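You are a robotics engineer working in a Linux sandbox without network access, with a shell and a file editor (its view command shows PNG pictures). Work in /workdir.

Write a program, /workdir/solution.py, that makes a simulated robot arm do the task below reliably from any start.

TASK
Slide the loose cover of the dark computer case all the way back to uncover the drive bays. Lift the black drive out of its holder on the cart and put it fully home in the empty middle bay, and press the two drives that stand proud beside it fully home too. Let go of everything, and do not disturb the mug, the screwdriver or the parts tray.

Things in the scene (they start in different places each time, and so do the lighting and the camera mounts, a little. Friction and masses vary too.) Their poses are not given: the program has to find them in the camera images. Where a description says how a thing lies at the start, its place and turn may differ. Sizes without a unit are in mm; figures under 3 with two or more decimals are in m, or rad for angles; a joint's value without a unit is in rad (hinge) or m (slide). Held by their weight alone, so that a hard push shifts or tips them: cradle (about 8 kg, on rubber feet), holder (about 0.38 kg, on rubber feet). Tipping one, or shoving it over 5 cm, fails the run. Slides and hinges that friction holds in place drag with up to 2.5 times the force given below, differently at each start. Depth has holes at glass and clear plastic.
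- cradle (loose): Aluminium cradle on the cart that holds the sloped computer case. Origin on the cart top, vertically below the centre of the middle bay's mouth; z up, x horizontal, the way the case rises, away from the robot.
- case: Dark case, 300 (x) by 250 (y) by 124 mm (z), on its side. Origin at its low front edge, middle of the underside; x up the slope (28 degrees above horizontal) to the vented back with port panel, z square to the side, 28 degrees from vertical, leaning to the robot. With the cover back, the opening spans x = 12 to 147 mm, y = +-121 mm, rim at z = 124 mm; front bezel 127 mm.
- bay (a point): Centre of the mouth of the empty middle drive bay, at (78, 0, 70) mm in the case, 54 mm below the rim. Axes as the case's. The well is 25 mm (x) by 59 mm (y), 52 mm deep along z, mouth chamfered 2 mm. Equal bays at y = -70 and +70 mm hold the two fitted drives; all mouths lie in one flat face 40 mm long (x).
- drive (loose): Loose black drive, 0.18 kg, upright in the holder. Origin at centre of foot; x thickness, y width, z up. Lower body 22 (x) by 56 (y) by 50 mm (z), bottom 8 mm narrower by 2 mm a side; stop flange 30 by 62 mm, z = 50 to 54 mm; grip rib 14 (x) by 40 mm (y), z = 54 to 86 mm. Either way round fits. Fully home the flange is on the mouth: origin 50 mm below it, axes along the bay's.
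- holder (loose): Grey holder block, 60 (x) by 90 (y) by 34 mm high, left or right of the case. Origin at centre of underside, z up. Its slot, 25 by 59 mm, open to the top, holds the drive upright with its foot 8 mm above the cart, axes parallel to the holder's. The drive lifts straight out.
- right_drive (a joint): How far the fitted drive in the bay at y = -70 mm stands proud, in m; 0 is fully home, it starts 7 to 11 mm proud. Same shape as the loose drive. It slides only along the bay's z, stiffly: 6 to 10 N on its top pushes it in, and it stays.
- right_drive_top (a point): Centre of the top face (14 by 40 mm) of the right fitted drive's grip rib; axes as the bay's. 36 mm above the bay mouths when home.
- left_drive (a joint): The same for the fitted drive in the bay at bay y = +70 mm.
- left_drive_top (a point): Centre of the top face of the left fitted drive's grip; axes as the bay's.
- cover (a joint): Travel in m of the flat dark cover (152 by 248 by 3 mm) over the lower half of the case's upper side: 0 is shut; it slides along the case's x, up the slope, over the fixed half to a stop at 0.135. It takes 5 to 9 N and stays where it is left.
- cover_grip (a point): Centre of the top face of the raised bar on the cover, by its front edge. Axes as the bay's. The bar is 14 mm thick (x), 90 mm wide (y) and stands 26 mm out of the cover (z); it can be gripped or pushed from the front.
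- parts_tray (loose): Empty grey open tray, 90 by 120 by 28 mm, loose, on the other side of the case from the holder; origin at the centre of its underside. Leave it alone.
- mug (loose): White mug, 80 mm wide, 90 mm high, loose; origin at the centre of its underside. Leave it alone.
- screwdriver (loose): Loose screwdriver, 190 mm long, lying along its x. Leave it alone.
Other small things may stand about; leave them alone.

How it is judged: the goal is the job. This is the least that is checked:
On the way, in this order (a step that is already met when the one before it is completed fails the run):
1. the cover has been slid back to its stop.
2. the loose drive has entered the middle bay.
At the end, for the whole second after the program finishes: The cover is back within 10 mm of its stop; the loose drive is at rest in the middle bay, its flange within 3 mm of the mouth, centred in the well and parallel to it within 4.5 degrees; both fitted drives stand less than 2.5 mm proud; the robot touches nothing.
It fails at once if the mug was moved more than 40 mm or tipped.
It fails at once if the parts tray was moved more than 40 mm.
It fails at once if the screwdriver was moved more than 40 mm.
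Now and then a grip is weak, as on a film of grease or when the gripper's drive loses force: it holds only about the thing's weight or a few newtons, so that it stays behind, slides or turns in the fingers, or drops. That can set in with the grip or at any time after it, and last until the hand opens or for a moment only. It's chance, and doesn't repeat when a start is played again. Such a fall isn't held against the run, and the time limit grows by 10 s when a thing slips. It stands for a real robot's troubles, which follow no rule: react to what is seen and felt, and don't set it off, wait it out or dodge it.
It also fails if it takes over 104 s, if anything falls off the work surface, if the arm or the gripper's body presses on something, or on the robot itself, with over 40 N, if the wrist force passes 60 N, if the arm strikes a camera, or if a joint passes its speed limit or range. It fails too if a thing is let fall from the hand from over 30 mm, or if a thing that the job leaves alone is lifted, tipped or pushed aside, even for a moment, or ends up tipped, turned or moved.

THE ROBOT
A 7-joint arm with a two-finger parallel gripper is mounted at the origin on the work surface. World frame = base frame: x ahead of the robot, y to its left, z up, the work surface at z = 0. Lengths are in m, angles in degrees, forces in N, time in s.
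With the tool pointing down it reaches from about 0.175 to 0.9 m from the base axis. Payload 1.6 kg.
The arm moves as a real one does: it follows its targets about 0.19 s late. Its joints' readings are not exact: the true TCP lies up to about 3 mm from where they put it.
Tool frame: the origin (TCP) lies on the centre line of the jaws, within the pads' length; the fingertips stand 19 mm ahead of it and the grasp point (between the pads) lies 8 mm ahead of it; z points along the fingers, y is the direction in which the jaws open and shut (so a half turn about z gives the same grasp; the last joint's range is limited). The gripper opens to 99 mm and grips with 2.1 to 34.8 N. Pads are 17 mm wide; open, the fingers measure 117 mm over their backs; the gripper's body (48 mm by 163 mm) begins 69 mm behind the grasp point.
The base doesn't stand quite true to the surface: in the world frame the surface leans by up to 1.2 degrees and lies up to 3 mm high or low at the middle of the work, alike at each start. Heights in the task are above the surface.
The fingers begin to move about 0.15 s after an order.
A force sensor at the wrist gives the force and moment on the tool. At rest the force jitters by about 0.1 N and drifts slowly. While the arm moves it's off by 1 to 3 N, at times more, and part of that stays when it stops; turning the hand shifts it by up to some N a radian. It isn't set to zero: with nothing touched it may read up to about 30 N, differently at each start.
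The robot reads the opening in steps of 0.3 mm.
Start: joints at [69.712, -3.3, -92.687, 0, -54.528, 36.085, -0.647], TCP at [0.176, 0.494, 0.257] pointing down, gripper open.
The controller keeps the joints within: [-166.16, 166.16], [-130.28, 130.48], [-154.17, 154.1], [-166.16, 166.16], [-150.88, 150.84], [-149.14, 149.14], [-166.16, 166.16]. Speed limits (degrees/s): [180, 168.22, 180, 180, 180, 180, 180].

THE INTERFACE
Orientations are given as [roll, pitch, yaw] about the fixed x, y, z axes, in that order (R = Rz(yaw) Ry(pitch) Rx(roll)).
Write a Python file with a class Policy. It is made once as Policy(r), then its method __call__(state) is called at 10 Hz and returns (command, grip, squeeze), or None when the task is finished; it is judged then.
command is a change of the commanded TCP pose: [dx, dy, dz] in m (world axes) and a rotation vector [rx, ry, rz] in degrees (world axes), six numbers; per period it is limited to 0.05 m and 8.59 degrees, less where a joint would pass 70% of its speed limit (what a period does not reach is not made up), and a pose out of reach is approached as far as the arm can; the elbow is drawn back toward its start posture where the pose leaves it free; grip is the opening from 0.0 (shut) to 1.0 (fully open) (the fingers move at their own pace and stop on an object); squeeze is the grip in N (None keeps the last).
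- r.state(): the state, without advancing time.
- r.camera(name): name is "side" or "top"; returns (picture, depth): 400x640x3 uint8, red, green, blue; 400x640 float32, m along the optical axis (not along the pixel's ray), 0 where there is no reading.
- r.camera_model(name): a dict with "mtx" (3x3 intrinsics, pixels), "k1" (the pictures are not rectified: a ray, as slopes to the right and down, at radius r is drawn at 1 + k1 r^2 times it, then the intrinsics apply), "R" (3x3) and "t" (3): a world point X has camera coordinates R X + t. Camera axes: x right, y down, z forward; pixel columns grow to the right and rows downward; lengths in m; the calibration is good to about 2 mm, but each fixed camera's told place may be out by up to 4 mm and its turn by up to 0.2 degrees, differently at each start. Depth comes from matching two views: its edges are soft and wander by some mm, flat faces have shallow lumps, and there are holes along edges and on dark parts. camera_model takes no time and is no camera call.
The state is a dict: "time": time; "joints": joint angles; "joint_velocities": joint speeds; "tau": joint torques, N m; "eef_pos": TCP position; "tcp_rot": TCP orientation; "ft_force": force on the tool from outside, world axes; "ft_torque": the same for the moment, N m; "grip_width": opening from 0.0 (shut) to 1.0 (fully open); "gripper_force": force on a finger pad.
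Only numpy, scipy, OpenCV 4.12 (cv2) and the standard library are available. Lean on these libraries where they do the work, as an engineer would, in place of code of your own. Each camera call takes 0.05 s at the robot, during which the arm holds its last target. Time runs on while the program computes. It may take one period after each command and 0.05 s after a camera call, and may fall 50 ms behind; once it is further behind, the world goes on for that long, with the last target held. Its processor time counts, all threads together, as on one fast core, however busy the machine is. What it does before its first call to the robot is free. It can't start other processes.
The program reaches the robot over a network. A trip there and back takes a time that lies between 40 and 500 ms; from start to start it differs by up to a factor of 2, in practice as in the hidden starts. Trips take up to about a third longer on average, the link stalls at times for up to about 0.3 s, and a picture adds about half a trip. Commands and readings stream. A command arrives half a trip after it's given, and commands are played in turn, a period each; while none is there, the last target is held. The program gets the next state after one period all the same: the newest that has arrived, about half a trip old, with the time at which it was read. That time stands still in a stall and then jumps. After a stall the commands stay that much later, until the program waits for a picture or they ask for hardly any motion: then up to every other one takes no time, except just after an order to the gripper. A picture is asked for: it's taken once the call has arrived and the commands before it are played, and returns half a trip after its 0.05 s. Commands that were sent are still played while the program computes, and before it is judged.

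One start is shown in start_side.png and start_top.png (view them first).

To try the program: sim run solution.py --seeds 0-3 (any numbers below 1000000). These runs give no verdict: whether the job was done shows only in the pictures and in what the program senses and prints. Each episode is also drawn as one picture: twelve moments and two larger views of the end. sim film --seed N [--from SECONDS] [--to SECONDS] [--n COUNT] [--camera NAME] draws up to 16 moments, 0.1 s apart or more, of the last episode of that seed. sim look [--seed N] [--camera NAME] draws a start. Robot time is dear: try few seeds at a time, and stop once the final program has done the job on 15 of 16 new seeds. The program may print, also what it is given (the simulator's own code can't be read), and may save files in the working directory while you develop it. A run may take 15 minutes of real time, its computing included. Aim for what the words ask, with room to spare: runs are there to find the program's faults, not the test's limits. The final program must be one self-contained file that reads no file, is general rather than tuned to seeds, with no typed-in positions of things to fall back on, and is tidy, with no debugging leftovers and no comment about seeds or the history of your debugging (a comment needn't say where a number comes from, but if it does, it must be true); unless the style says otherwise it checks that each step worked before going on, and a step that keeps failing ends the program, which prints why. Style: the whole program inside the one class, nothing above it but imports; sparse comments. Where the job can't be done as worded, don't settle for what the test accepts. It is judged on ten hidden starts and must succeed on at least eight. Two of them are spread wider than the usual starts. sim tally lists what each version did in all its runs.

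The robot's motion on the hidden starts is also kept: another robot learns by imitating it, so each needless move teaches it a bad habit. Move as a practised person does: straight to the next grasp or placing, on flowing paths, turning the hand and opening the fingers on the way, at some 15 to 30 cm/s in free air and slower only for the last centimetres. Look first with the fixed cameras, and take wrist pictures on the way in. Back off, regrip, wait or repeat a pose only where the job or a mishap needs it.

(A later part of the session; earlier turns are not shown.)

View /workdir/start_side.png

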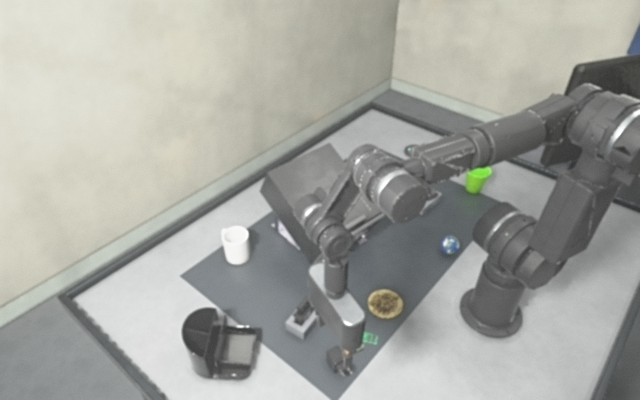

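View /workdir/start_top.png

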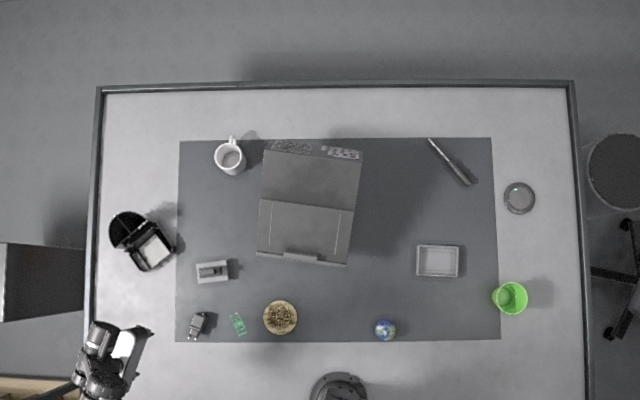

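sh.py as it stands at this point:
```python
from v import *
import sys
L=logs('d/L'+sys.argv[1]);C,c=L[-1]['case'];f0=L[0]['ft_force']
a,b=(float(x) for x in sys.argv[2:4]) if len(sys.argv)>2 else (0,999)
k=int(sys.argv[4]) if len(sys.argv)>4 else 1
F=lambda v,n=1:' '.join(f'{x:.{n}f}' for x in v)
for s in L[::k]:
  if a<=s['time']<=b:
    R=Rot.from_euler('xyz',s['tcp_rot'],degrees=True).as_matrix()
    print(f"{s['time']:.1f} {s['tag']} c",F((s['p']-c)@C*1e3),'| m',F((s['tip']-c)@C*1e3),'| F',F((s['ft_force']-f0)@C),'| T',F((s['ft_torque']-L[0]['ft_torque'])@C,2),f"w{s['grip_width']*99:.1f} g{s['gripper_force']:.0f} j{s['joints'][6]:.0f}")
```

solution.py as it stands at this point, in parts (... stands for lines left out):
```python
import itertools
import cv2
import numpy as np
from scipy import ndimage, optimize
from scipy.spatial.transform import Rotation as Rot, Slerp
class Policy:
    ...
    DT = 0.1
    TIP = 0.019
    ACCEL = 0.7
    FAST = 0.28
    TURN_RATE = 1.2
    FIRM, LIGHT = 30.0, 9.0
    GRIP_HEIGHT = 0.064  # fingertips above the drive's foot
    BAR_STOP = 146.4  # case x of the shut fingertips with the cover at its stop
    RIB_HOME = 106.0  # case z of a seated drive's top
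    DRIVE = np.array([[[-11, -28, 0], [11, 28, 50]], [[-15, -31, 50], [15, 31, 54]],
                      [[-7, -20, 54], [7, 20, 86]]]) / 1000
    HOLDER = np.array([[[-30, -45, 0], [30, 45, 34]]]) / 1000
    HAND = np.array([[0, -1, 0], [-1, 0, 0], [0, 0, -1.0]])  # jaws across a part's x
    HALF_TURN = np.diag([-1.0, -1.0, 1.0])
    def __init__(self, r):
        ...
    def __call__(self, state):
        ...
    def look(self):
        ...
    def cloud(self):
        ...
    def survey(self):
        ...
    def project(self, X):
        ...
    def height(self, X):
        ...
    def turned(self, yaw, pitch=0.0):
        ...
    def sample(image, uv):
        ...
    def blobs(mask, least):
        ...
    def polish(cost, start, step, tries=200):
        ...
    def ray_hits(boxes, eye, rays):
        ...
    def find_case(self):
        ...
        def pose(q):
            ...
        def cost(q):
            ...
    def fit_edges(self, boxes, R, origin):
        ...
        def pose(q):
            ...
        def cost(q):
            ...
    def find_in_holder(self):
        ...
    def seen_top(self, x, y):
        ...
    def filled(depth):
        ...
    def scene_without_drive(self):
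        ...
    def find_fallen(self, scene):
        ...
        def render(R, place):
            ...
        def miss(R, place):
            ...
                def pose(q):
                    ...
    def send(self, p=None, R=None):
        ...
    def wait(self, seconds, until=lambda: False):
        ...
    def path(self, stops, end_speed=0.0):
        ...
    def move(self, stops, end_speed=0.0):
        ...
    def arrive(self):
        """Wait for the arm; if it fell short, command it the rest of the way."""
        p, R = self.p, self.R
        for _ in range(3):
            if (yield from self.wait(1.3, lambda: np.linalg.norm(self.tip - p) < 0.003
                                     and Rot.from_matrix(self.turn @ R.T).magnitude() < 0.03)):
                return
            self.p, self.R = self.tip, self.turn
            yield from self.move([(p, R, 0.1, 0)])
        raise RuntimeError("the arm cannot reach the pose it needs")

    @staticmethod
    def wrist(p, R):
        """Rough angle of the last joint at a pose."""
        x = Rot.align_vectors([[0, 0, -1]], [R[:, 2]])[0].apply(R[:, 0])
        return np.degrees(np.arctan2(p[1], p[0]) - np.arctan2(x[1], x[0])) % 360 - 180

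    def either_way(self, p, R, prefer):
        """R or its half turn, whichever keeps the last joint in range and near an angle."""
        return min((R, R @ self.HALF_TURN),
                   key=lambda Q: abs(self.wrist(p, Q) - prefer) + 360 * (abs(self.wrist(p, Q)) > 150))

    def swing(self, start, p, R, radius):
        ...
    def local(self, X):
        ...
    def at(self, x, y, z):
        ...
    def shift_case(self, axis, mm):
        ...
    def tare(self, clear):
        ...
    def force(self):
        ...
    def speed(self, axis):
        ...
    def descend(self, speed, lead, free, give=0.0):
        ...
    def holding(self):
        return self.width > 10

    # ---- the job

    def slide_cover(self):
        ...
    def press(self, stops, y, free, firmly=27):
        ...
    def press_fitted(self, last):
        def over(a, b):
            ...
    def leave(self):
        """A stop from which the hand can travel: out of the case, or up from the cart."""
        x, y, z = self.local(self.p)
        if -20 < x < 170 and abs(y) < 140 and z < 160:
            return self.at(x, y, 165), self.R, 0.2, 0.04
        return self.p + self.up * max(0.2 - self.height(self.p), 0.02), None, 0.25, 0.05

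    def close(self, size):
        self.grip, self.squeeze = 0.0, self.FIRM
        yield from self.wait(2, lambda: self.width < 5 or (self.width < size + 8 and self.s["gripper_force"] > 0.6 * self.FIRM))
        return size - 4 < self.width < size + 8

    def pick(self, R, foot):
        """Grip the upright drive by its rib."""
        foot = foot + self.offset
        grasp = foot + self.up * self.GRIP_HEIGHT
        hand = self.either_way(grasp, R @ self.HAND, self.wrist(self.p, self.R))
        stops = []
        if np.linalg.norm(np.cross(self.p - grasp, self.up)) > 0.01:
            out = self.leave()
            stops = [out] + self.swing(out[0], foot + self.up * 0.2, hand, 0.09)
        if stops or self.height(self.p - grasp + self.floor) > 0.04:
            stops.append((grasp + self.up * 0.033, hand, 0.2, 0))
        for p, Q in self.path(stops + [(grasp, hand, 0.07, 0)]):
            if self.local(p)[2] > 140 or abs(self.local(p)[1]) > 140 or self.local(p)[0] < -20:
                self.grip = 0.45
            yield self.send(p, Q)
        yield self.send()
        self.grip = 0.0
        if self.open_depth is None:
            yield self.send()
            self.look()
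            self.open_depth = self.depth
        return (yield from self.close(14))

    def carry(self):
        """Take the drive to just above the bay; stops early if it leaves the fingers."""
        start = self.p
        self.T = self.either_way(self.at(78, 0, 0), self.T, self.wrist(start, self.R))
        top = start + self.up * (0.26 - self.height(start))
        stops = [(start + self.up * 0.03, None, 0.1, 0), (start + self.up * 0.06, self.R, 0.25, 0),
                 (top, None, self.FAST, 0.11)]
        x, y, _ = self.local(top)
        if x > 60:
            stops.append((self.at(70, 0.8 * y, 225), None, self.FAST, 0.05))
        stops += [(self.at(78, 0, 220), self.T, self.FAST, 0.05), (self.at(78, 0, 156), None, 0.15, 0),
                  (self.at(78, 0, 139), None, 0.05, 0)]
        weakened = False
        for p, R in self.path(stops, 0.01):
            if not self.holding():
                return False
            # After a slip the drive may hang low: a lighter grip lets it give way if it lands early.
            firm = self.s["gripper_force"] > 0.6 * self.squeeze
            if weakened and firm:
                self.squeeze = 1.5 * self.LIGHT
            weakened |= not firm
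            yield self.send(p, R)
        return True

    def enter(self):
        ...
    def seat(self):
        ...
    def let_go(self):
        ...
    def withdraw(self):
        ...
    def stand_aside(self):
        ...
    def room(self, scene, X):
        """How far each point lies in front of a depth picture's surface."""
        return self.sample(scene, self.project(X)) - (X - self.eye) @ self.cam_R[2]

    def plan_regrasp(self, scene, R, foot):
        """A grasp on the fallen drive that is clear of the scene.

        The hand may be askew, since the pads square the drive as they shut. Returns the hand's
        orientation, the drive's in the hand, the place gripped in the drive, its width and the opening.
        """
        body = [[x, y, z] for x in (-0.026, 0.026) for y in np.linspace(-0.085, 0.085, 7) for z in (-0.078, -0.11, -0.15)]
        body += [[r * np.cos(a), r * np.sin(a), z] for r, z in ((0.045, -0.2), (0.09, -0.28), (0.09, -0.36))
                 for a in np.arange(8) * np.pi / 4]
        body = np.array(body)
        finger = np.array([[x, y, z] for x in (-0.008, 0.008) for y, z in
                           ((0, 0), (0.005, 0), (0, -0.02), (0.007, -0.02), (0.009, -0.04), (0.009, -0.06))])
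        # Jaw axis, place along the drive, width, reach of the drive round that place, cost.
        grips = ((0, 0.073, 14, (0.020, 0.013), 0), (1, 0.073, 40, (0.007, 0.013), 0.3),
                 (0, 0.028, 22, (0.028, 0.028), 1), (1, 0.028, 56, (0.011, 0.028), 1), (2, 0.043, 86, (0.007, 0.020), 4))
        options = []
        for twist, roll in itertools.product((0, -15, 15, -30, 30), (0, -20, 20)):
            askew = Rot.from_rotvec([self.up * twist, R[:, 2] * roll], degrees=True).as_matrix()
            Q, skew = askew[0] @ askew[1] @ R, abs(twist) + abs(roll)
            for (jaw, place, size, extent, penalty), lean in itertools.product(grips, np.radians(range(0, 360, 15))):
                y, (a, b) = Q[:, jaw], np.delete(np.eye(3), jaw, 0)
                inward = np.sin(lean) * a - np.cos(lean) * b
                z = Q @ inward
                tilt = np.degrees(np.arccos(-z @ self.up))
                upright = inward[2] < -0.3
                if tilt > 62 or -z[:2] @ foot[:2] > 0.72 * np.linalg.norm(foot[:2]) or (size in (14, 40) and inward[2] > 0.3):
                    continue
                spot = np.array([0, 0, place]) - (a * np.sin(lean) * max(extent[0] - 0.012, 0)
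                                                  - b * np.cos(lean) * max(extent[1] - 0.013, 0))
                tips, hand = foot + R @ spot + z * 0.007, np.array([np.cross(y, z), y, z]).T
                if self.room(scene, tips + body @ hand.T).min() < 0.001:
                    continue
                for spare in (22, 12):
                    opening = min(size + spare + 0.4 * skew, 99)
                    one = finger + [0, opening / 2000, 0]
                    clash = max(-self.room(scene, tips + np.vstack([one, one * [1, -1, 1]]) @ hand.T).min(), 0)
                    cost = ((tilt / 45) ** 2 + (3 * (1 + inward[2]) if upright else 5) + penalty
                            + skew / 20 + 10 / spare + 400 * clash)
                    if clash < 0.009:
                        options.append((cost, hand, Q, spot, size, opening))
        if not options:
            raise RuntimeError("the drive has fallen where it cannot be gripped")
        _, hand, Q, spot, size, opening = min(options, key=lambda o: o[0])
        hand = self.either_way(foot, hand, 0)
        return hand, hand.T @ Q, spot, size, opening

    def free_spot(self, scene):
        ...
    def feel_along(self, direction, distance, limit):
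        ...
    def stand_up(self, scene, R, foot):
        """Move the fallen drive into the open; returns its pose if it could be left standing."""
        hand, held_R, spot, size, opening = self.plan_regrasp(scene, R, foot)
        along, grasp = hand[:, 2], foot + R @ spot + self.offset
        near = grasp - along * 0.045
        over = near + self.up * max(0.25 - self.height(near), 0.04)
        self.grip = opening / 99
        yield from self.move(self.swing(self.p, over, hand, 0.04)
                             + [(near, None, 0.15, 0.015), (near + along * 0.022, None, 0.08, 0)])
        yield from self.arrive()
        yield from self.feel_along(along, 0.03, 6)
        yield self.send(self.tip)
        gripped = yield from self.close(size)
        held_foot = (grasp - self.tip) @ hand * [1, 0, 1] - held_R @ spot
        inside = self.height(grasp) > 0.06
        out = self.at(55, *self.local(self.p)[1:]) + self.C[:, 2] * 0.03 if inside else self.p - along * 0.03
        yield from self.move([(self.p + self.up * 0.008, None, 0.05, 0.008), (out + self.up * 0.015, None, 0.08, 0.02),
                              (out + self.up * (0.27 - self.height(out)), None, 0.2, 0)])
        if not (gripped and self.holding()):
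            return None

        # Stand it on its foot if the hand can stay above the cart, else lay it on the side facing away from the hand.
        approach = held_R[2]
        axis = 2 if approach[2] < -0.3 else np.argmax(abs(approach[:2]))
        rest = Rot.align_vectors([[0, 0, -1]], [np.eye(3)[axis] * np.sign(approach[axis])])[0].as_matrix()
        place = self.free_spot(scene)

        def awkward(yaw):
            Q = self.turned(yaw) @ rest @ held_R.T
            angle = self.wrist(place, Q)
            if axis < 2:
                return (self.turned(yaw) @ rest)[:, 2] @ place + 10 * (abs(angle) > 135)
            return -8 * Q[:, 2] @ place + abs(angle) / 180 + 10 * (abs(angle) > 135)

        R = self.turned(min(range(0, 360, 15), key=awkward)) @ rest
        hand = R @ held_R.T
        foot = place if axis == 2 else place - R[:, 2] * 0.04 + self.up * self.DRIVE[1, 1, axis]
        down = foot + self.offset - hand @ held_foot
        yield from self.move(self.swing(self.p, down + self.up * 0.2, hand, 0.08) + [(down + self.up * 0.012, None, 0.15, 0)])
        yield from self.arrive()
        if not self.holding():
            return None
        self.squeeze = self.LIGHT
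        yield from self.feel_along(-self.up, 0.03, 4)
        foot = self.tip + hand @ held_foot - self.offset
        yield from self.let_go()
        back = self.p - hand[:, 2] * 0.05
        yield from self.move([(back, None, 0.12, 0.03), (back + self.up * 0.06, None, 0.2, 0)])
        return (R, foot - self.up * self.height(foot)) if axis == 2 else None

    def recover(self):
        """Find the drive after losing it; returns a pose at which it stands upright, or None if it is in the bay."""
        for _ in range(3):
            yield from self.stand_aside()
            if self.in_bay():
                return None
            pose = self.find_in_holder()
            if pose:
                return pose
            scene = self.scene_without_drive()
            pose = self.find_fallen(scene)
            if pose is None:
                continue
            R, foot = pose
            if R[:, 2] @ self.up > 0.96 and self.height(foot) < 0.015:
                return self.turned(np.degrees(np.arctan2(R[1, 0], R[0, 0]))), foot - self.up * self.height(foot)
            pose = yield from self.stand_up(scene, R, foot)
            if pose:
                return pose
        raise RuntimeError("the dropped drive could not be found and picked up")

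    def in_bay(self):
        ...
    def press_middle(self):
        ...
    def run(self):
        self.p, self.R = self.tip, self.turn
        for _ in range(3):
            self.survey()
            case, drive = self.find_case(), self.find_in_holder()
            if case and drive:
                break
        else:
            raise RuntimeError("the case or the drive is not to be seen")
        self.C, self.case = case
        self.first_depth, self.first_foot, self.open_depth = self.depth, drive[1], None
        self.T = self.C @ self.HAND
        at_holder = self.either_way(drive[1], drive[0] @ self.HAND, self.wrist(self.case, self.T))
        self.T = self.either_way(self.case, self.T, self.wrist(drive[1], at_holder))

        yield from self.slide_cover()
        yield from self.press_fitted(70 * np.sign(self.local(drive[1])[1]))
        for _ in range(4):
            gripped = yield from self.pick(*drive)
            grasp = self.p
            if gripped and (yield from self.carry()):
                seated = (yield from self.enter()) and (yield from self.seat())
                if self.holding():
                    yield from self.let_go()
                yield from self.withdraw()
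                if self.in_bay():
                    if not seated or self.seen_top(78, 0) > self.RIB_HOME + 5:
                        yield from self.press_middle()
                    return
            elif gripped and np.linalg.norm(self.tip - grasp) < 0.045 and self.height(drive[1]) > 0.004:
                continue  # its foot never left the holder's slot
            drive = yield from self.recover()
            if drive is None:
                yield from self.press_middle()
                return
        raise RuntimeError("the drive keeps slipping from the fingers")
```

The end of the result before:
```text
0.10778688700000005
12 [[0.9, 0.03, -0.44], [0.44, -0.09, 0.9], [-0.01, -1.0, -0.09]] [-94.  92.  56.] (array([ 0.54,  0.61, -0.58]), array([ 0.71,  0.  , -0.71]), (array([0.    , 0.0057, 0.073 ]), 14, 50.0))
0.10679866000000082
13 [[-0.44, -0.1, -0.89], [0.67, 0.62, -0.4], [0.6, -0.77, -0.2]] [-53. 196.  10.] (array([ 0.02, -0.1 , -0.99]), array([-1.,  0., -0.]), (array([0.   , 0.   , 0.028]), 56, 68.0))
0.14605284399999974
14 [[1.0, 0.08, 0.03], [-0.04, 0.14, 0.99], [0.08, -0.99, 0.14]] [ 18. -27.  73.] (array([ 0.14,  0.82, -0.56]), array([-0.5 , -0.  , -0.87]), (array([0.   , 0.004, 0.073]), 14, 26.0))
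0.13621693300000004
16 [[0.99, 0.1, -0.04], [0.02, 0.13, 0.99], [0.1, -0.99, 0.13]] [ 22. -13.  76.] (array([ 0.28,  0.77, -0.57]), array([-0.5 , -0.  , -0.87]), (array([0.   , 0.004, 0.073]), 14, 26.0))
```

```bash
cd /workdir; python3 - <<'E'
s=open('solution.py').read()
s=s.replace('''        """How far each point lies in front of a depth picture's surface."""
        return self.sample(scene, self.project(X)) - (X - self.eye) @ self.cam_R[2]
''','''        """Least distance of the points from a depth picture's surface and from the case's thin walls."""
        L = self.local(X + self.offset)[:, None]
        walls = np.maximum(self.WALLS[:, 0] - L, L - self.WALLS[:, 1]).max(-1).min() / 1000
        return min((self.sample(scene, self.project(X)) - (X - self.eye) @ self.cam_R[2]).min(), 3 * walls)
''')
s=s.replace("hand.T).min()","hand.T)")
s=s.replace('''    HAND = np''','''    WALLS = np.array([[[0, -125, 0], [300, -121, 124]], [[0, 121, 0], [300, 125, 124]],
                      [[0, -125, 0], [4, 125, 127]], [[0, -125, 121], [11, 125, 127]]])
    HAND = np''')
s=s.replace('''        finger = np.array([[x, y, z] for x in (-0.008, 0.008) for y, z in
                           ((0, 0), (0.005, 0), (0, -0.02), (0.007, -0.02), (0.009, -0.04), (0.009, -0.06))])
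''','''        finger = np.array([[x, y, -z] for x in (-0.008, 0, 0.008) for z in np.arange(0, 0.08, 0.004)
                           for y in (0, min(0.004 + z / 10, 0.009))])
''')
open('solution.py','w').write(s)
E
python3 an6.py 12 13 14 16;  (cat solution.py wrap.txt drop.txt; echo "DROPS=[70]") > exp.py; sim run exp.py --seeds 13;  (cat solution.py wrap.txt drop.txt; echo "DROPS=[260]") > exp.py; sim run exp.py --seeds 11
```

```text
0.16499311299999997
12 [[0.9, 0.03, -0.44], [0.44, -0.09, 0.9], [-0.01, -1.0, -0.09]] [-94.  92.  56.] (array([ 0.54,  0.61, -0.58]), array([ 0.71,  0.  , -0.71]), (array([0.    , 0.0057, 0.073 ]), 14, 50.0))
0.15415949600000012
13 [[-0.44, -0.1, -0.89], [0.67, 0.62, -0.4], [0.6, -0.77, -0.2]] [-53. 196.  10.] (array([ 0.02, -0.1 , -0.99]), array([-1.,  0., -0.]), (array([0.   , 0.   , 0.028]), 56, 68.0))
0.2606583950000001
14 [[1.0, 0.08, 0.03], [-0.04, 0.14, 0.99], [0.08, -0.99, 0.14]] [ 18. -27.  73.] (array([ 0.39,  0.44, -0.81]), array([-0.87, -0.  , -0.5 ]), (array([0.    , 0.0069, 0.073 ]), 14, 26.0))
0.2535501809999996
16 [[0.99, 0.1, -0.04], [0.02, 0.13, 0.99], [0.1, -0.99, 0.13]] [ 22. -13.  76.] (array([ 0.36,  0.58, -0.73]), array([-0.71, -0.  , -0.71]), (array([0.    , 0.0057, 0.073 ]), 14, 26.0))
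seed 13: ran (29.85 s, 1.36 s of it while the program computed)
  peaks (forces smoothed over 0.04 s; joint_speed as a share of its limit): {'wrist_N': 39.54, 'joint_speed': 0.27}
  printed:
    log 17
    fallen [[0.89, -0.02, 0.46], [-0.45, 0.12, 0.88], [-0.08, -0.99, 0.1]] [0.55  0.072 0.102] [ 26. -11.  78.] 2.873982625
    plan [ 0.43  0.39 -0.81] [ 0.87  0.   -0.5 ] (array([0.       , 0.0069282, 0.073    ]), 14, 26.0)
    Giving up: the arm cannot reach the pose it needs
     slide_cover@0.0(-274,377,391) press_fitted/press@5.1(146,1,139) pick@10.8(78,-69,106) pick/close@13.5(-41,-327,91) carry@14.0(-45,-328,82) recover/stand_aside@16.7(80,-9,208) recover/stand_up@19.5(-205,-398,346) @28.4(32,-94,113) 
     offset [-4.4 -0.   0.1] tops [np.float64(106.0), np.float64(55.6), np.float64(107.1)] 151.6
seed 13 drawn, picture: /workdir/pics/film_32_13.png
1 run
seed 11: ran (36.74 s, 0.75 s of it while the program computed)
  peaks (forces smoothed over 0.04 s; joint_speed as a share of its limit): {'wrist_N': 40.84, 'joint_speed': 0.52}
  printed:
    log 18
    fallen [[-0.11, -0.09, -0.99], [0.69, -0.73, -0.01], [-0.72, -0.68, 0.14]] [ 0.478  0.072 -0.   ] [-21. 168. -11.] 1.967761066
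    plan [-0.11 -0.38 -0.92] [ 0.97 -0.    0.26] (array([0.        , 0.        , 0.02411771]), 56, 80.0)
    Giving up: the dropped drive could not be found and picked up
     slide_cover@0.0(-227,538,369) press_fitted/press@6.2(146,1,139) pick@12.2(78,70,106) pick/close@15.0(-115,299,129) carry@15.5(-119,299,120) recover/stand_aside@17.3(10,194,263) recover/stand_up@19.6(-177,333,380) recover/stand_aside@31.7(75,159,188) @35.0(-162,335,410) 
     offset [ 3.7  0.  -0.3] tops [np.float64(105.4), np.float64(55.5), np.float64(105.4)] 156.1
seed 11 drawn, picture: /workdir/pics/film_33_11.png
1 run
```

```bash
cd /workdir; python3 sh.py 17 23.4 26 2 | cut -c1-150; echo; python3 sh.py 18 22.6 31 3 | cut -c1-150; python3 an6.py 17
```

View /workdir/pics/film_33_11.png

```text
23.6 recover/stand_u/move c 28.2 -97.3 122.6 | m 60.7 -105.3 201.3 | F 0.3 0.3 -0.1 | T -0.43 0.24 0.02 w26.0 g0 j-129
23.7 recover/stand_u/move c 27.5 -92.7 112.5 | m 53.8 -102.2 182.0 | F 0.4 -0.3 -0.4 | T -0.44 0.26 0.04 w26.0 g0 j-131
24.0 recover/stand_u/arrive/wait c 27.5 -92.7 112.5 | m 37.7 -101.4 148.8 | F -0.1 -0.3 -0.3 | T -0.46 0.25 0.04 w26.0 g0 j-134
24.2 recover/stand_u/arrive/wait c 27.5 -92.7 112.5 | m 30.4 -98.4 129.5 | F -0.6 0.1 0.1 | T -0.45 0.26 0.04 w26.0 g0 j-135
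24.4 recover/stand_u/arrive/wait c 27.5 -92.7 112.5 | m 32.2 -95.0 117.1 | F 6.4 -2.2 4.2 | T -0.39 -0.63 -0.41 w26.0 g3 j-136
24.6 recover/stand_u/arrive/wait c 27.5 -92.7 112.5 | m 32.3 -93.9 114.0 | F 6.0 -2.5 4.6 | T -0.41 -0.57 -0.39 w26.0 g3 j-136
24.8 recover/stand_u/arrive/wait c 27.5 -92.7 112.5 | m 32.3 -93.8 113.7 | F 5.6 -2.6 4.8 | T -0.42 -0.53 -0.36 w26.0 g3 j-136
25.0 recover/stand_u/arrive/wait c 27.5 -92.7 112.5 | m 32.3 -93.8 113.7 | F 5.6 -2.4 4.8 | T -0.39 -0.51 -0.36 w26.0 g3 j-136
25.2 recover/stand_u/arrive/move c 29.9 -93.3 113.1 | m 32.3 -93.8 113.7 | F 5.4 -2.6 5.0 | T -0.40 -0.49 -0.36 w26.0 g3 j-136
25.4 recover/stand_u/arrive/wait c 27.5 -92.7 112.5 | m 32.3 -93.8 113.7 | F 5.3 -2.5 5.0 | T -0.38 -0.49 -0.35 w26.0 g3 j-136
25.6 recover/stand_u/arrive/wait c 27.5 -92.7 112.5 | m 32.2 -93.8 113.5 | F 8.0 -2.8 6.6 | T -0.30 -0.86 -0.55 w26.0 g4 j-136
25.8 recover/stand_u/arrive/wait c 27.5 -92.7 112.5 | m 32.1 -93.8 113.4 | F 10.8 -3.6 10.0 | T -0.17 -1.20 -0.75 w26.0 g5 j-136
26.0 recover/stand_u/arrive/wait c 27.5 -92.7 112.5 | m 32.1 -93.8 113.4 | F 11.2 -3.8 10.5 | T -0.16 -1.25 -0.76 w26.0 g6 j-136

22.7 recover/stand_u/move c 38.4 167.1 118.2 | m 69.8 169.0 181.9 | F -0.0 -0.4 0.2 | T 0.18 -0.05 -0.06 w80.1 g0 j-51
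23.0 recover/stand_u/move c 17.6 167.1 79.1 | m 50.9 167.5 141.0 | F 0.0 0.4 1.0 | T 0.18 -0.04 -0.07 w80.1 g0 j-49
23.3 recover/stand_u/move c -3.1 166.7 40.2 | m 29.9 167.6 101.4 | F 0.2 0.4 -0.0 | T 0.18 -0.05 -0.07 w80.1 g0 j-48
23.6 recover/stand_u/move c -15.4 159.6 19.3 | m 9.4 167.9 63.3 | F 0.1 0.5 -0.4 | T 0.19 -0.04 -0.08 w80.1 g0 j-46
23.9 recover/stand_u/arrive/wait c -17.0 158.2 16.6 | m -7.9 164.5 32.2 | F 0.0 0.2 0.5 | T 0.19 -0.03 -0.08 w80.1 g0 j-45
24.2 recover/stand_u/feel_al c -17.7 157.6 15.4 | m -15.9 159.1 18.5 | F 0.1 0.4 0.1 | T 0.20 -0.03 -0.09 w80.1 g0 j-45
24.5 recover/stand_u/feel_al c -19.3 156.3 12.9 | m -16.1 158.9 17.3 | F -0.1 0.4 0.5 | T 0.19 -0.04 -0.09 w80.1 g0 j-45
24.8 recover/stand_u/feel_al c -21.0 154.9 10.1 | m -18.0 157.5 14.7 | F -0.0 0.0 0.4 | T 0.19 -0.03 -0.08 w80.1 g0 j-45
25.1 recover/stand_u/feel_al c -22.6 153.6 7.5 | m -19.6 156.2 12.1 | F 0.2 -0.1 -0.2 | T 0.19 -0.04 -0.07 w80.1 g0 j-45
25.4 recover/stand_u/feel_al c -24.2 152.2 4.8 | m -21.4 154.7 9.4 | F -0.1 -0.2 0.1 | T 0.18 -0.03 -0.08 w80.1 g0 j-45
25.7 recover/stand_u/feel_al c -25.9 150.8 2.1 | m -23.0 153.4 6.7 | F 0.3 0.4 0.5 | T 0.18 -0.03 -0.07 w80.1 g0 j-45
26.0 recover/stand_u/feel_al c -27.4 149.6 -0.3 | m -24.5 152.2 4.3 | F 0.2 0.5 0.7 | T 0.21 0.03 -0.12 w80.1 g0 j-45
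26.3 recover/stand_u/feel_al c -29.2 148.0 -3.3 | m -26.3 150.6 1.3 | F -0.2 0.0 0.6 | T 0.20 0.02 -0.13 w80.1 g0 j-45
26.6 recover/stand_u/feel_al c -30.8 146.7 -5.8 | m -27.8 149.3 -1.3 | F -0.0 0.4 0.6 | T 0.19 0.01 -0.13 w80.1 g0 j-45
26.9 recover/stand_u/feel_al c -31.4 146.2 -6.8 | m -29.5 147.9 -4.0 | F 0.0 0.4 0.7 | T 0.20 0.03 -0.12 w80.1 g0 j-45
27.2 recover/stand_u/feel_al c -31.4 146.2 -6.8 | m -30.7 146.9 -6.1 | F 0.9 1.5 3.4 | T 0.19 0.05 -0.11 w80.1 g2 j-45
27.5 recover/stand_u/feel_al c -31.4 146.2 -6.8 | m -30.8 146.9 -6.2 | F 1.1 2.3 5.0 | T 0.18 0.10 -0.13 w80.1 g2 j-45
27.8 recover/stand_u/close/wait c -30.8 146.9 -6.3 | m -30.8 146.9 -6.3 | F 1.2 2.5 5.8 | T 0.17 0.13 -0.15 w80.1 g3 j-45
28.1 recover/stand_u/close/wait c -30.8 146.9 -6.3 | m -30.5 146.9 -6.4 | F 3.9 0.6 3.6 | T 0.00 -0.49 0.18 w78.1 g2 j-45
28.4 recover/stand_u/close/wait c -30.8 146.9 -6.3 | m -30.0 146.9 -6.4 | F 2.3 -0.3 0.9 | T 0.11 -0.37 0.10 w65.7 g27 j-45
28.7 recover/stand_u/close/wait c -30.8 146.9 -6.3 | m -30.4 147.0 -6.2 | F 1.7 -0.1 -0.0 | T 0.19 -0.40 0.06 w65.7 g27 j-45
29.0 recover/stand_u/close/wait c -30.8 146.9 -6.3 | m -30.7 147.1 -6.0 | F 1.3 -0.5 -0.4 | T 0.18 -0.36 0.04 w65.7 g27 j-45
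29.3 recover/stand_u/close/wait c -30.8 146.9 -6.3 | m -30.7 147.2 -5.9 | F 0.9 -0.6 -0.5 | T 0.17 -0.31 0.01 w65.7 g27 j-45
29.6 recover/stand_u/close/wait c -30.8 146.9 -6.3 | m -30.8 147.2 -5.9 | F 0.7 -0.7 -0.5 | T 0.18 -0.30 -0.01 w65.7 g27 j-45
29.9 recover/stand_u/move c -23.3 149.4 7.0 | m -30.8 147.2 -5.9 | F 0.7 -0.6 -0.6 | T 0.19 -0.28 -0.01 w65.7 g27 j-45
30.2 recover/stand_u/move c -11.9 156.4 26.3 | m -28.7 147.6 -1.1 | F -1.6 -0.1 -2.0 | T 0.36 -0.08 -0.18 w65.7 g27 j-45
30.5 recover/stand_u/move c 7.8 158.9 62.7 | m -20.6 152.8 16.7 | F -8.5 1.0 -1.7 | T 0.39 0.94 -0.95 w64.7 g27 j-45
30.8 recover/stand_u/move c 35.4 158.9 114.6 | m -10.4 156.1 40.6 | F -5.6 0.3 -0.9 | T 0.47 0.31 -0.45 w62.4 g28 j-46
0.23184191700000012
17 [[1.0, 0.06, -0.03], [0.02, 0.09, 1.0], [0.06, -0.99, 0.09]] [ 22. -11.  78.] (array([ 0.43,  0.39, -0.81]), array([ 0.87,  0.  , -0.5 ]), (array([0.    , 0.0069, 0.073 ]), 14, 26.0))
```

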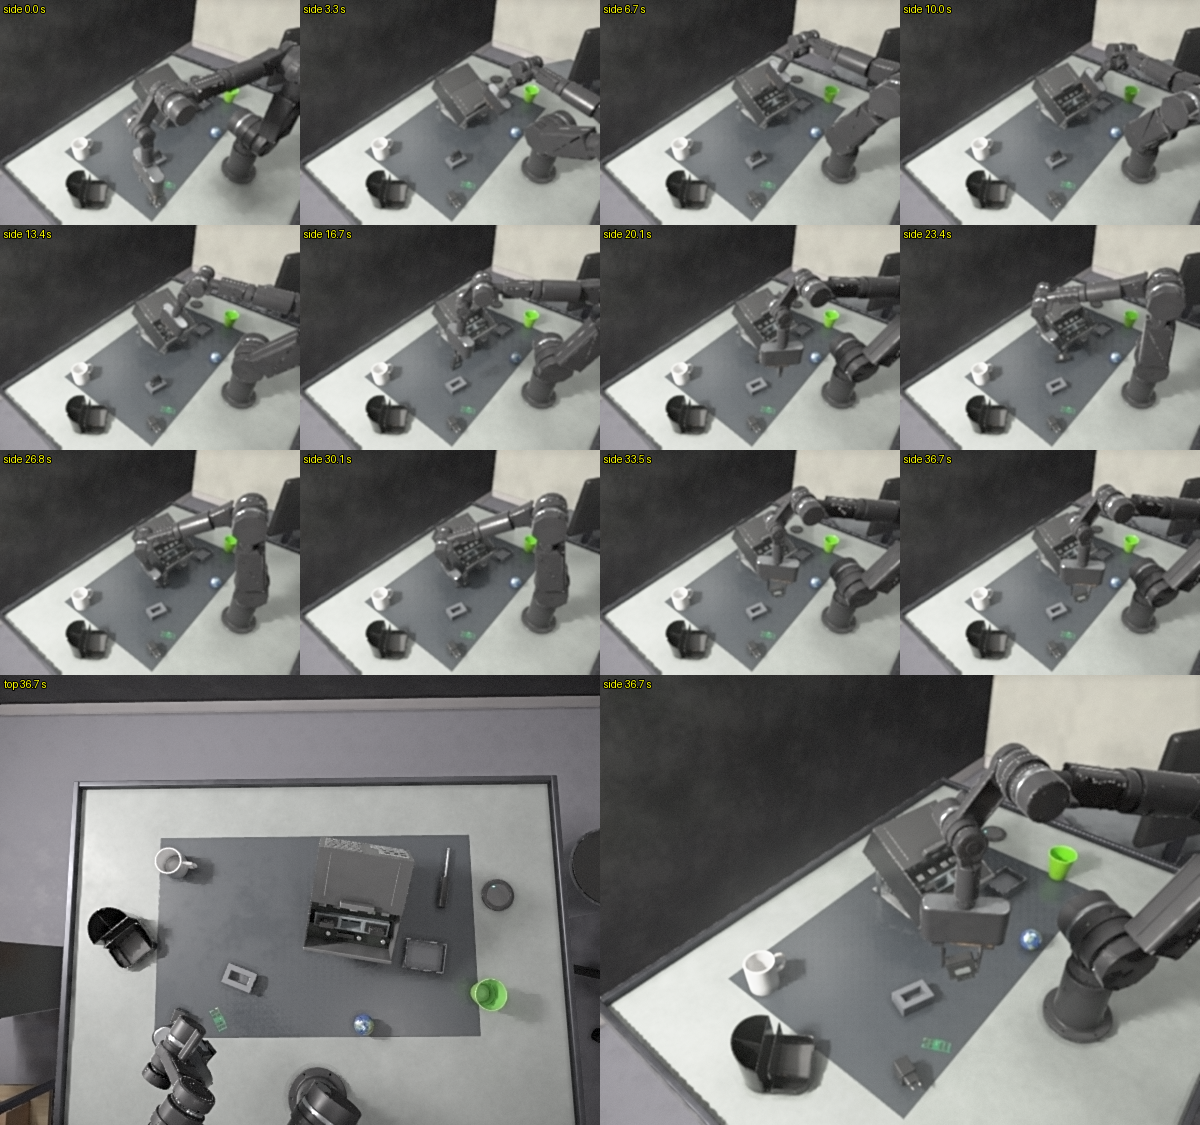

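```bash
cd /workdir; python3 - <<'E'
s=open('solution.py').read()
s=s.replace("np.linalg.norm(self.tip - p) < 0.003","np.linalg.norm(self.tip - p) < 0.007").replace("magnitude() < 0.03)","magnitude() < 0.04)")
s=s.replace('''        yield from self.wait(2, lambda: self.width < 5 or (self.width < size + 8 and self.s["gripper_force"] > 0.6 * self.FIRM))
        return size - 4 < self.width < size + 8
''','''        yield from self.wait(2, lambda: self.width < 5 or self.s["gripper_force"] > 0.8 * self.FIRM)
        return size - 4 < self.width < size + 7
''')
s=s.replace("        gripped = yield from self.close(size)\n","        square = yield from self.close(size)\n").replace("if not (gripped and self.holding()):","if not self.holding():")
s=s.replace("axis = 2 if approach[2] < -0.3 else","axis = 2 if square and approach[2] < -0.3 else")
s=s.replace("[(down + self.up * 0.012, None, 0.15, 0)])","[(down + self.up * 0.016, None, 0.15, 0)])").replace("self.feel_along(-self.up, 0.03, 4)","self.feel_along(-self.up, 0.036, 4)")
open('solution.py','w').write(s)
E
(cat solution.py wrap.txt drop.txt; echo "DROPS=[70]") > exp.py; sim run exp.py --seeds 13;  (cat solution.py wrap.txt drop.txt; echo "DROPS=[260]") > exp.py; sim run exp.py --seeds 11
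```

```text
seed 13: ran (71.26 s, 2.68 s of it while the program computed)
  peaks (forces smoothed over 0.04 s; joint_speed as a share of its limit): {'wrist_N': 40.69, 'joint_speed': 0.6}
  printed:
    log 19
    fallen [[0.87, -0.06, 0.49], [-0.48, 0.13, 0.87], [-0.12, -0.99, 0.08]] [0.553 0.073 0.101] [ 28. -10.  76.] 1.9238952499999997
    plan [-0.01 -0.08 -1.  ] [-0. -1.  0.] (array([0.        , 0.00606218, 0.043     ]), 86, 99)
    fallen [[0.22, -0.97, 0.06], [-0.0, 0.06, 1.0], [-0.97, -0.22, 0.01]] [0.391 0.087 0.025] [-151.  -12.   87.] 1.9396259840000005
    plan [ 0.49  0.06 -0.87] [ 0.87  0.   -0.5 ] (array([0.        , 0.01385641, 0.0355    ]), 22, 44.0)
     slide_cover@0.0(-274,377,391) press_fitted/press@4.9(146,1,139) pick@10.6(78,-69,106) pick/close@13.2(-41,-327,90) carry@13.8(-45,-328,82) recover/stand_aside@16.5(79,-14,212) recover/stand_up@19.2(-204,-396,345) recover/stand_aside@35.8(-152,-49,161) recover/stand_up@38.2(-205,-394,344) pick@57.2(-183,-70,149) pick/close@59.5(-157,-30,158) carry@60.3(-168,-29,138) enter@62.9(77,0,167) seat@66.0(78,0,121) let_go@67.4(79,1,87) withdraw@68.0(80,0,87) @69.5(16,2,246) 
     offset [-4.4  0.   0.1] tops [np.float64(105.0), np.float64(104.3), np.float64(106.7)] 153.1
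seed 13 drawn, picture: /workdir/pics/film_34_13.png
1 run
seed 11: ran (76.91 s, 2.52 s of it while the program computed)
  peaks (forces smoothed over 0.04 s; joint_speed as a share of its limit): {'wrist_N': 40.74, 'joint_speed': 0.58}
  printed:
    log 20
    fallen [[0.07, -0.08, -0.99], [0.89, 0.45, 0.03], [0.45, -0.89, 0.11]] [0.44  0.103 0.003] [-56. 192.  11.] 2.0033974900000002
    plan [ 0.07 -0.08 -0.99] [-1.  0. -0.] (array([0.   , 0.   , 0.028]), 56, 78.0)
    fallen [[-0.06, 0.06, -1.0], [-0.48, -0.88, -0.02], [-0.88, 0.47, 0.08]] [0.565 0.149 0.007] [ 48. 258. -41.] 1.7955699150000002
    plan [ 0.58 -0.29 -0.76] [ 0.71  0.   -0.71] (array([0.   , 0.   , 0.073]), 40, 62.0)
     slide_cover@0.0(-227,538,369) press_fitted/press@6.2(146,1,139) pick@12.2(78,70,106) pick/close@15.0(-114,299,130) carry@15.5(-119,299,120) recover/stand_aside@17.3(10,194,263) recover/stand_up@19.4(-173,330,379) recover/stand_aside@39.8(47,273,29) recover/stand_up@42.3(-198,333,335) pick@62.7(39,287,94) pick/close@65.5(45,277,47) carry@66.0(35,277,29) enter@69.1(77,1,159) seat@71.6(78,1,121) let_go@73.1(79,1,85) withdraw@73.6(80,1,85) @75.1(13,-0,250) 
     offset [ 3.7  0.  -0.3] tops [np.float64(106.5), np.float64(106.2), np.float64(105.8)] 154.6
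seed 11 drawn, picture: /workdir/pics/film_35_11.png
1 run
```

```bash
cd /workdir; python3 - <<'E'
s=open('solution.py').read()
def rep(a,b):
    global s
    assert a in s,a
    s=s.replace(a,b)
a=s.index("    def either_way");b=s.index("    def swing")
s=s[:a]+'''    def either_way(self, p, R, p_from, R_from):
        """R or its half turn: the shorter turn from another pose that the last joint's range allows."""
        def cost(Q):
            angle = self.wrist(p, Q)
            blocked = (abs(angle) > 150) + 0.5 * (abs(angle - self.wrist(p_from, R_from)) > 150)
            return Rot.from_matrix(Q @ R_from.T).magnitude() + 10 * blocked

        return min((R, R @ self.HALF_TURN), key=cost)

'''+s[b:]
rep("R @ self.HAND, self.wrist(self.p, self.R))","R @ self.HAND, self.p, self.R)")
rep("self.T, self.wrist(start, self.R))","self.T, start, self.R)")
rep("hand = self.either_way(foot, hand, 0)","hand = min((hand, hand @ self.HALF_TURN), key=lambda H: abs(self.wrist(foot, H)))")
rep("drive[0] @ self.HAND, self.wrist(self.case, self.T))","drive[0] @ self.HAND, self.case, self.T)")
rep("self.T, self.wrist(drive[1], at_holder))","self.T, drive[1], at_holder)")
a=s.index("    def close");b=s.index("    def pick")
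s=s[:a]+'''    def close(self, size):
        """Shut the fingers, once more if the grip feels weak; true if they hold something of that size."""
        for again in (False, True):
            if again:
                yield from self.let_go()
            self.grip, self.squeeze = 0.0, self.FIRM
            yield from self.wait(1.5, lambda: self.width < size + 1 or self.firm())
            if (yield from self.wait(0.4, self.firm)) or not self.holding():
                break
        return size - 4 < self.width < size + 7

'''+s[b:]
rep('''        return self.width > 10
''','''        return self.width > 10

    def firm(self):
        return self.s["gripper_force"] > 0.7 * self.squeeze
''')
rep('''            firm = self.s["gripper_force"] > 0.6 * self.squeeze
            if weakened and firm:
                self.squeeze = 1.5 * self.LIGHT
            weakened |= not firm
''','''            if weakened and self.firm():
                self.squeeze = 1.5 * self.LIGHT
            weakened |= not self.firm()
''')
rep("self.up)) > 0.01:","self.up)) > 0.03:")
rep("self.height(self.p - grasp + self.floor) > 0.04","(self.p - grasp) @ self.up > 0.04")
rep('''                if self.in_bay():
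                    if not seated or self.seen_top(78, 0) > self.RIB_HOME + 5:
                        yield from self.press_middle()
                    return
            elif gripped and np.linalg.norm(self.tip - grasp) < 0.045 and self.height(drive[1]) > 0.004:
                continue  # its foot never left the holder's slot
''','''                if seated and not abs(self.seen_top(78, 0) - self.RIB_HOME) > 5:
                    return
                if self.in_bay():
                    return (yield from self.press_middle())
            elif gripped and np.linalg.norm(self.tip - grasp) < 0.045 and self.height(drive[1]) > 0.004:
                continue  # its foot never left the holder's slot
            elif not gripped and self.holding():
                yield from self.let_go()
''')
rep('''                yield from self.press_middle()
                return
        raise''','''                return (yield from self.press_middle())
        raise''')
open('solution.py','w').write(s)
E
cat > inj.txt <<'E'
_B2=Policy
class Policy(_B2):
    def mode(s): return MODES[s._k%len(MODES)]
    def carry(s):
        m=s.mode();first=not hasattr(s,'_d');s._d=1
        if first: print(m)
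        if first and isinstance(m,tuple): s.case=s.case+s.C@[m[0],m[1],0]/1000
        g=_B2.carry(s);n=0
        while 1:
            try:c=next(g)
            except StopIteration as e:return e.value
            n+=1
            if first and m=='stay' and n<6:c=(c[0],.2,c[2])
            yield c
    def descend(s,*a):
        c=_B2.descend(s,*a)
        if s.mode()=='well' and hasattr(s,'_d') and s.local(s.p)[2]<121 and s._d<3:
            s._d+=1;c=(c[0],.22,c[2])
        return c
E
(cat solution.py wrap.txt inj.txt; echo "MODES=['stay','well',(0,-7),(4.5,4)]") > exp.py; sim run exp.py --seeds 15-18
```

```text
seed 15: ran (31.54 s, 0.21 s of it while the program computed)
  peaks (forces smoothed over 0.04 s; joint_speed as a share of its limit): {'wrist_N': 39.3, 'joint_speed': 0.31}
  printed:
    log 23
    (4.5, 4)
     slide_cover@0.0(-333,497,423) press_fitted/press@6.1(146,0,140) pick@11.8(78,70,106) pick/close@14.4(-112,246,127) carry@14.8(-120,242,119) enter@17.6(77,1,159) enter/move@18.5(79,0,136) enter@18.9(79,0,136) enter/move@19.8(77,1,135) enter@20.2(78,0,135) enter/move@21.8(78,-2,128) enter@22.2(78,-2,128) enter/move@23.1(78,-1,128) enter@23.5(78,-1,128) enter/move@24.5(76,-1,127) enter@24.9(76,-2,127) seat@26.5(75,-3,121) let_go@27.9(75,-3,86) withdraw@28.3(78,-3,86) @29.8(12,0,250) 
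     offset [ 0.5 -0.   1.5] tops [np.float64(102.5), np.float64(103.9), np.float64(103.7)] 153.4
seed 16: ran (27.82 s, 0.26 s of it while the program computed)
  peaks (forces smoothed over 0.04 s; joint_speed as a share of its limit): {'wrist_N': 38.88, 'joint_speed': 0.31}
  printed:
    log 21
    well
     slide_cover@0.0(-277,445,397) press_fitted/press@5.9(146,-1,140) pick@11.4(78,-69,107) pick/close@14.1(-83,-300,113) carry@14.6(-87,-301,103) enter@17.5(77,-1,159) seat@20.1(79,0,121) withdraw@20.4(79,0,119) press_middle/press@21.7(14,0,249) press_middle/withdraw@24.7(79,1,106) @26.1(15,1,248) 
     offset [1.2 0.  1.5] tops [np.float64(106.4), np.float64(105.2), np.float64(104.8)] 152.6
seed 17: ran (28.28 s, 0.23 s of it while the program computed)
  peaks (forces smoothed over 0.04 s; joint_speed as a share of its limit): {'wrist_N': 36.96, 'joint_speed': 0.32}
  printed:
    log 22
    (0, -7)
     slide_cover@0.0(-276,458,392) press_fitted/press@5.9(146,0,140) pick@12.0(78,70,106) pick/close@14.8(-110,322,127) carry@15.3(-114,329,118) enter@18.4(77,1,156) enter/move@19.4(79,1,135) enter@19.8(80,1,135) enter/move@21.6(80,5,127) enter@22.0(80,6,126) seat@23.2(80,8,121) let_go@24.6(80,7,85) withdraw@25.1(84,8,86) @26.6(14,1,249) 
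     offset [ 3.  -0.  -1.1] tops [np.float64(106.1), np.float64(104.2), np.float64(103.8)] 153.4
seed 18: ran (31.28 s, 0.39 s of it while the program computed)
  peaks (forces smoothed over 0.04 s; joint_speed as a share of its limit): {'wrist_N': 38.0, 'joint_speed': 0.24}
  printed:
    log 24
    stay
     slide_cover@0.0(-351,427,434) press_fitted/press@6.1(146,1,140) pick@11.5(78,70,106) pick/close@14.1(-82,277,111) carry@14.5(-86,277,104) recover/stand_aside@15.4(-56,277,159) pick@17.5(-313,223,412) pick/close@20.6(-79,277,116) carry@21.1(-86,277,104) enter@24.0(77,1,156) seat@26.4(78,0,121) let_go@27.7(79,0,86) withdraw@28.1(81,1,86) @29.6(10,1,252) 
     offset [-0.4  0.   2.4] tops [np.float64(107.8), np.float64(105.9), np.float64(107.0)] 154.1
seed 15 drawn, picture: /workdir/pics/film_39_15.png
seed 16 drawn, picture: /workdir/pics/film_39_16.png
seed 17 drawn, picture: /workdir/pics/film_39_17.png
seed 18 drawn, picture: /workdir/pics/film_39_18.png
4 run
```

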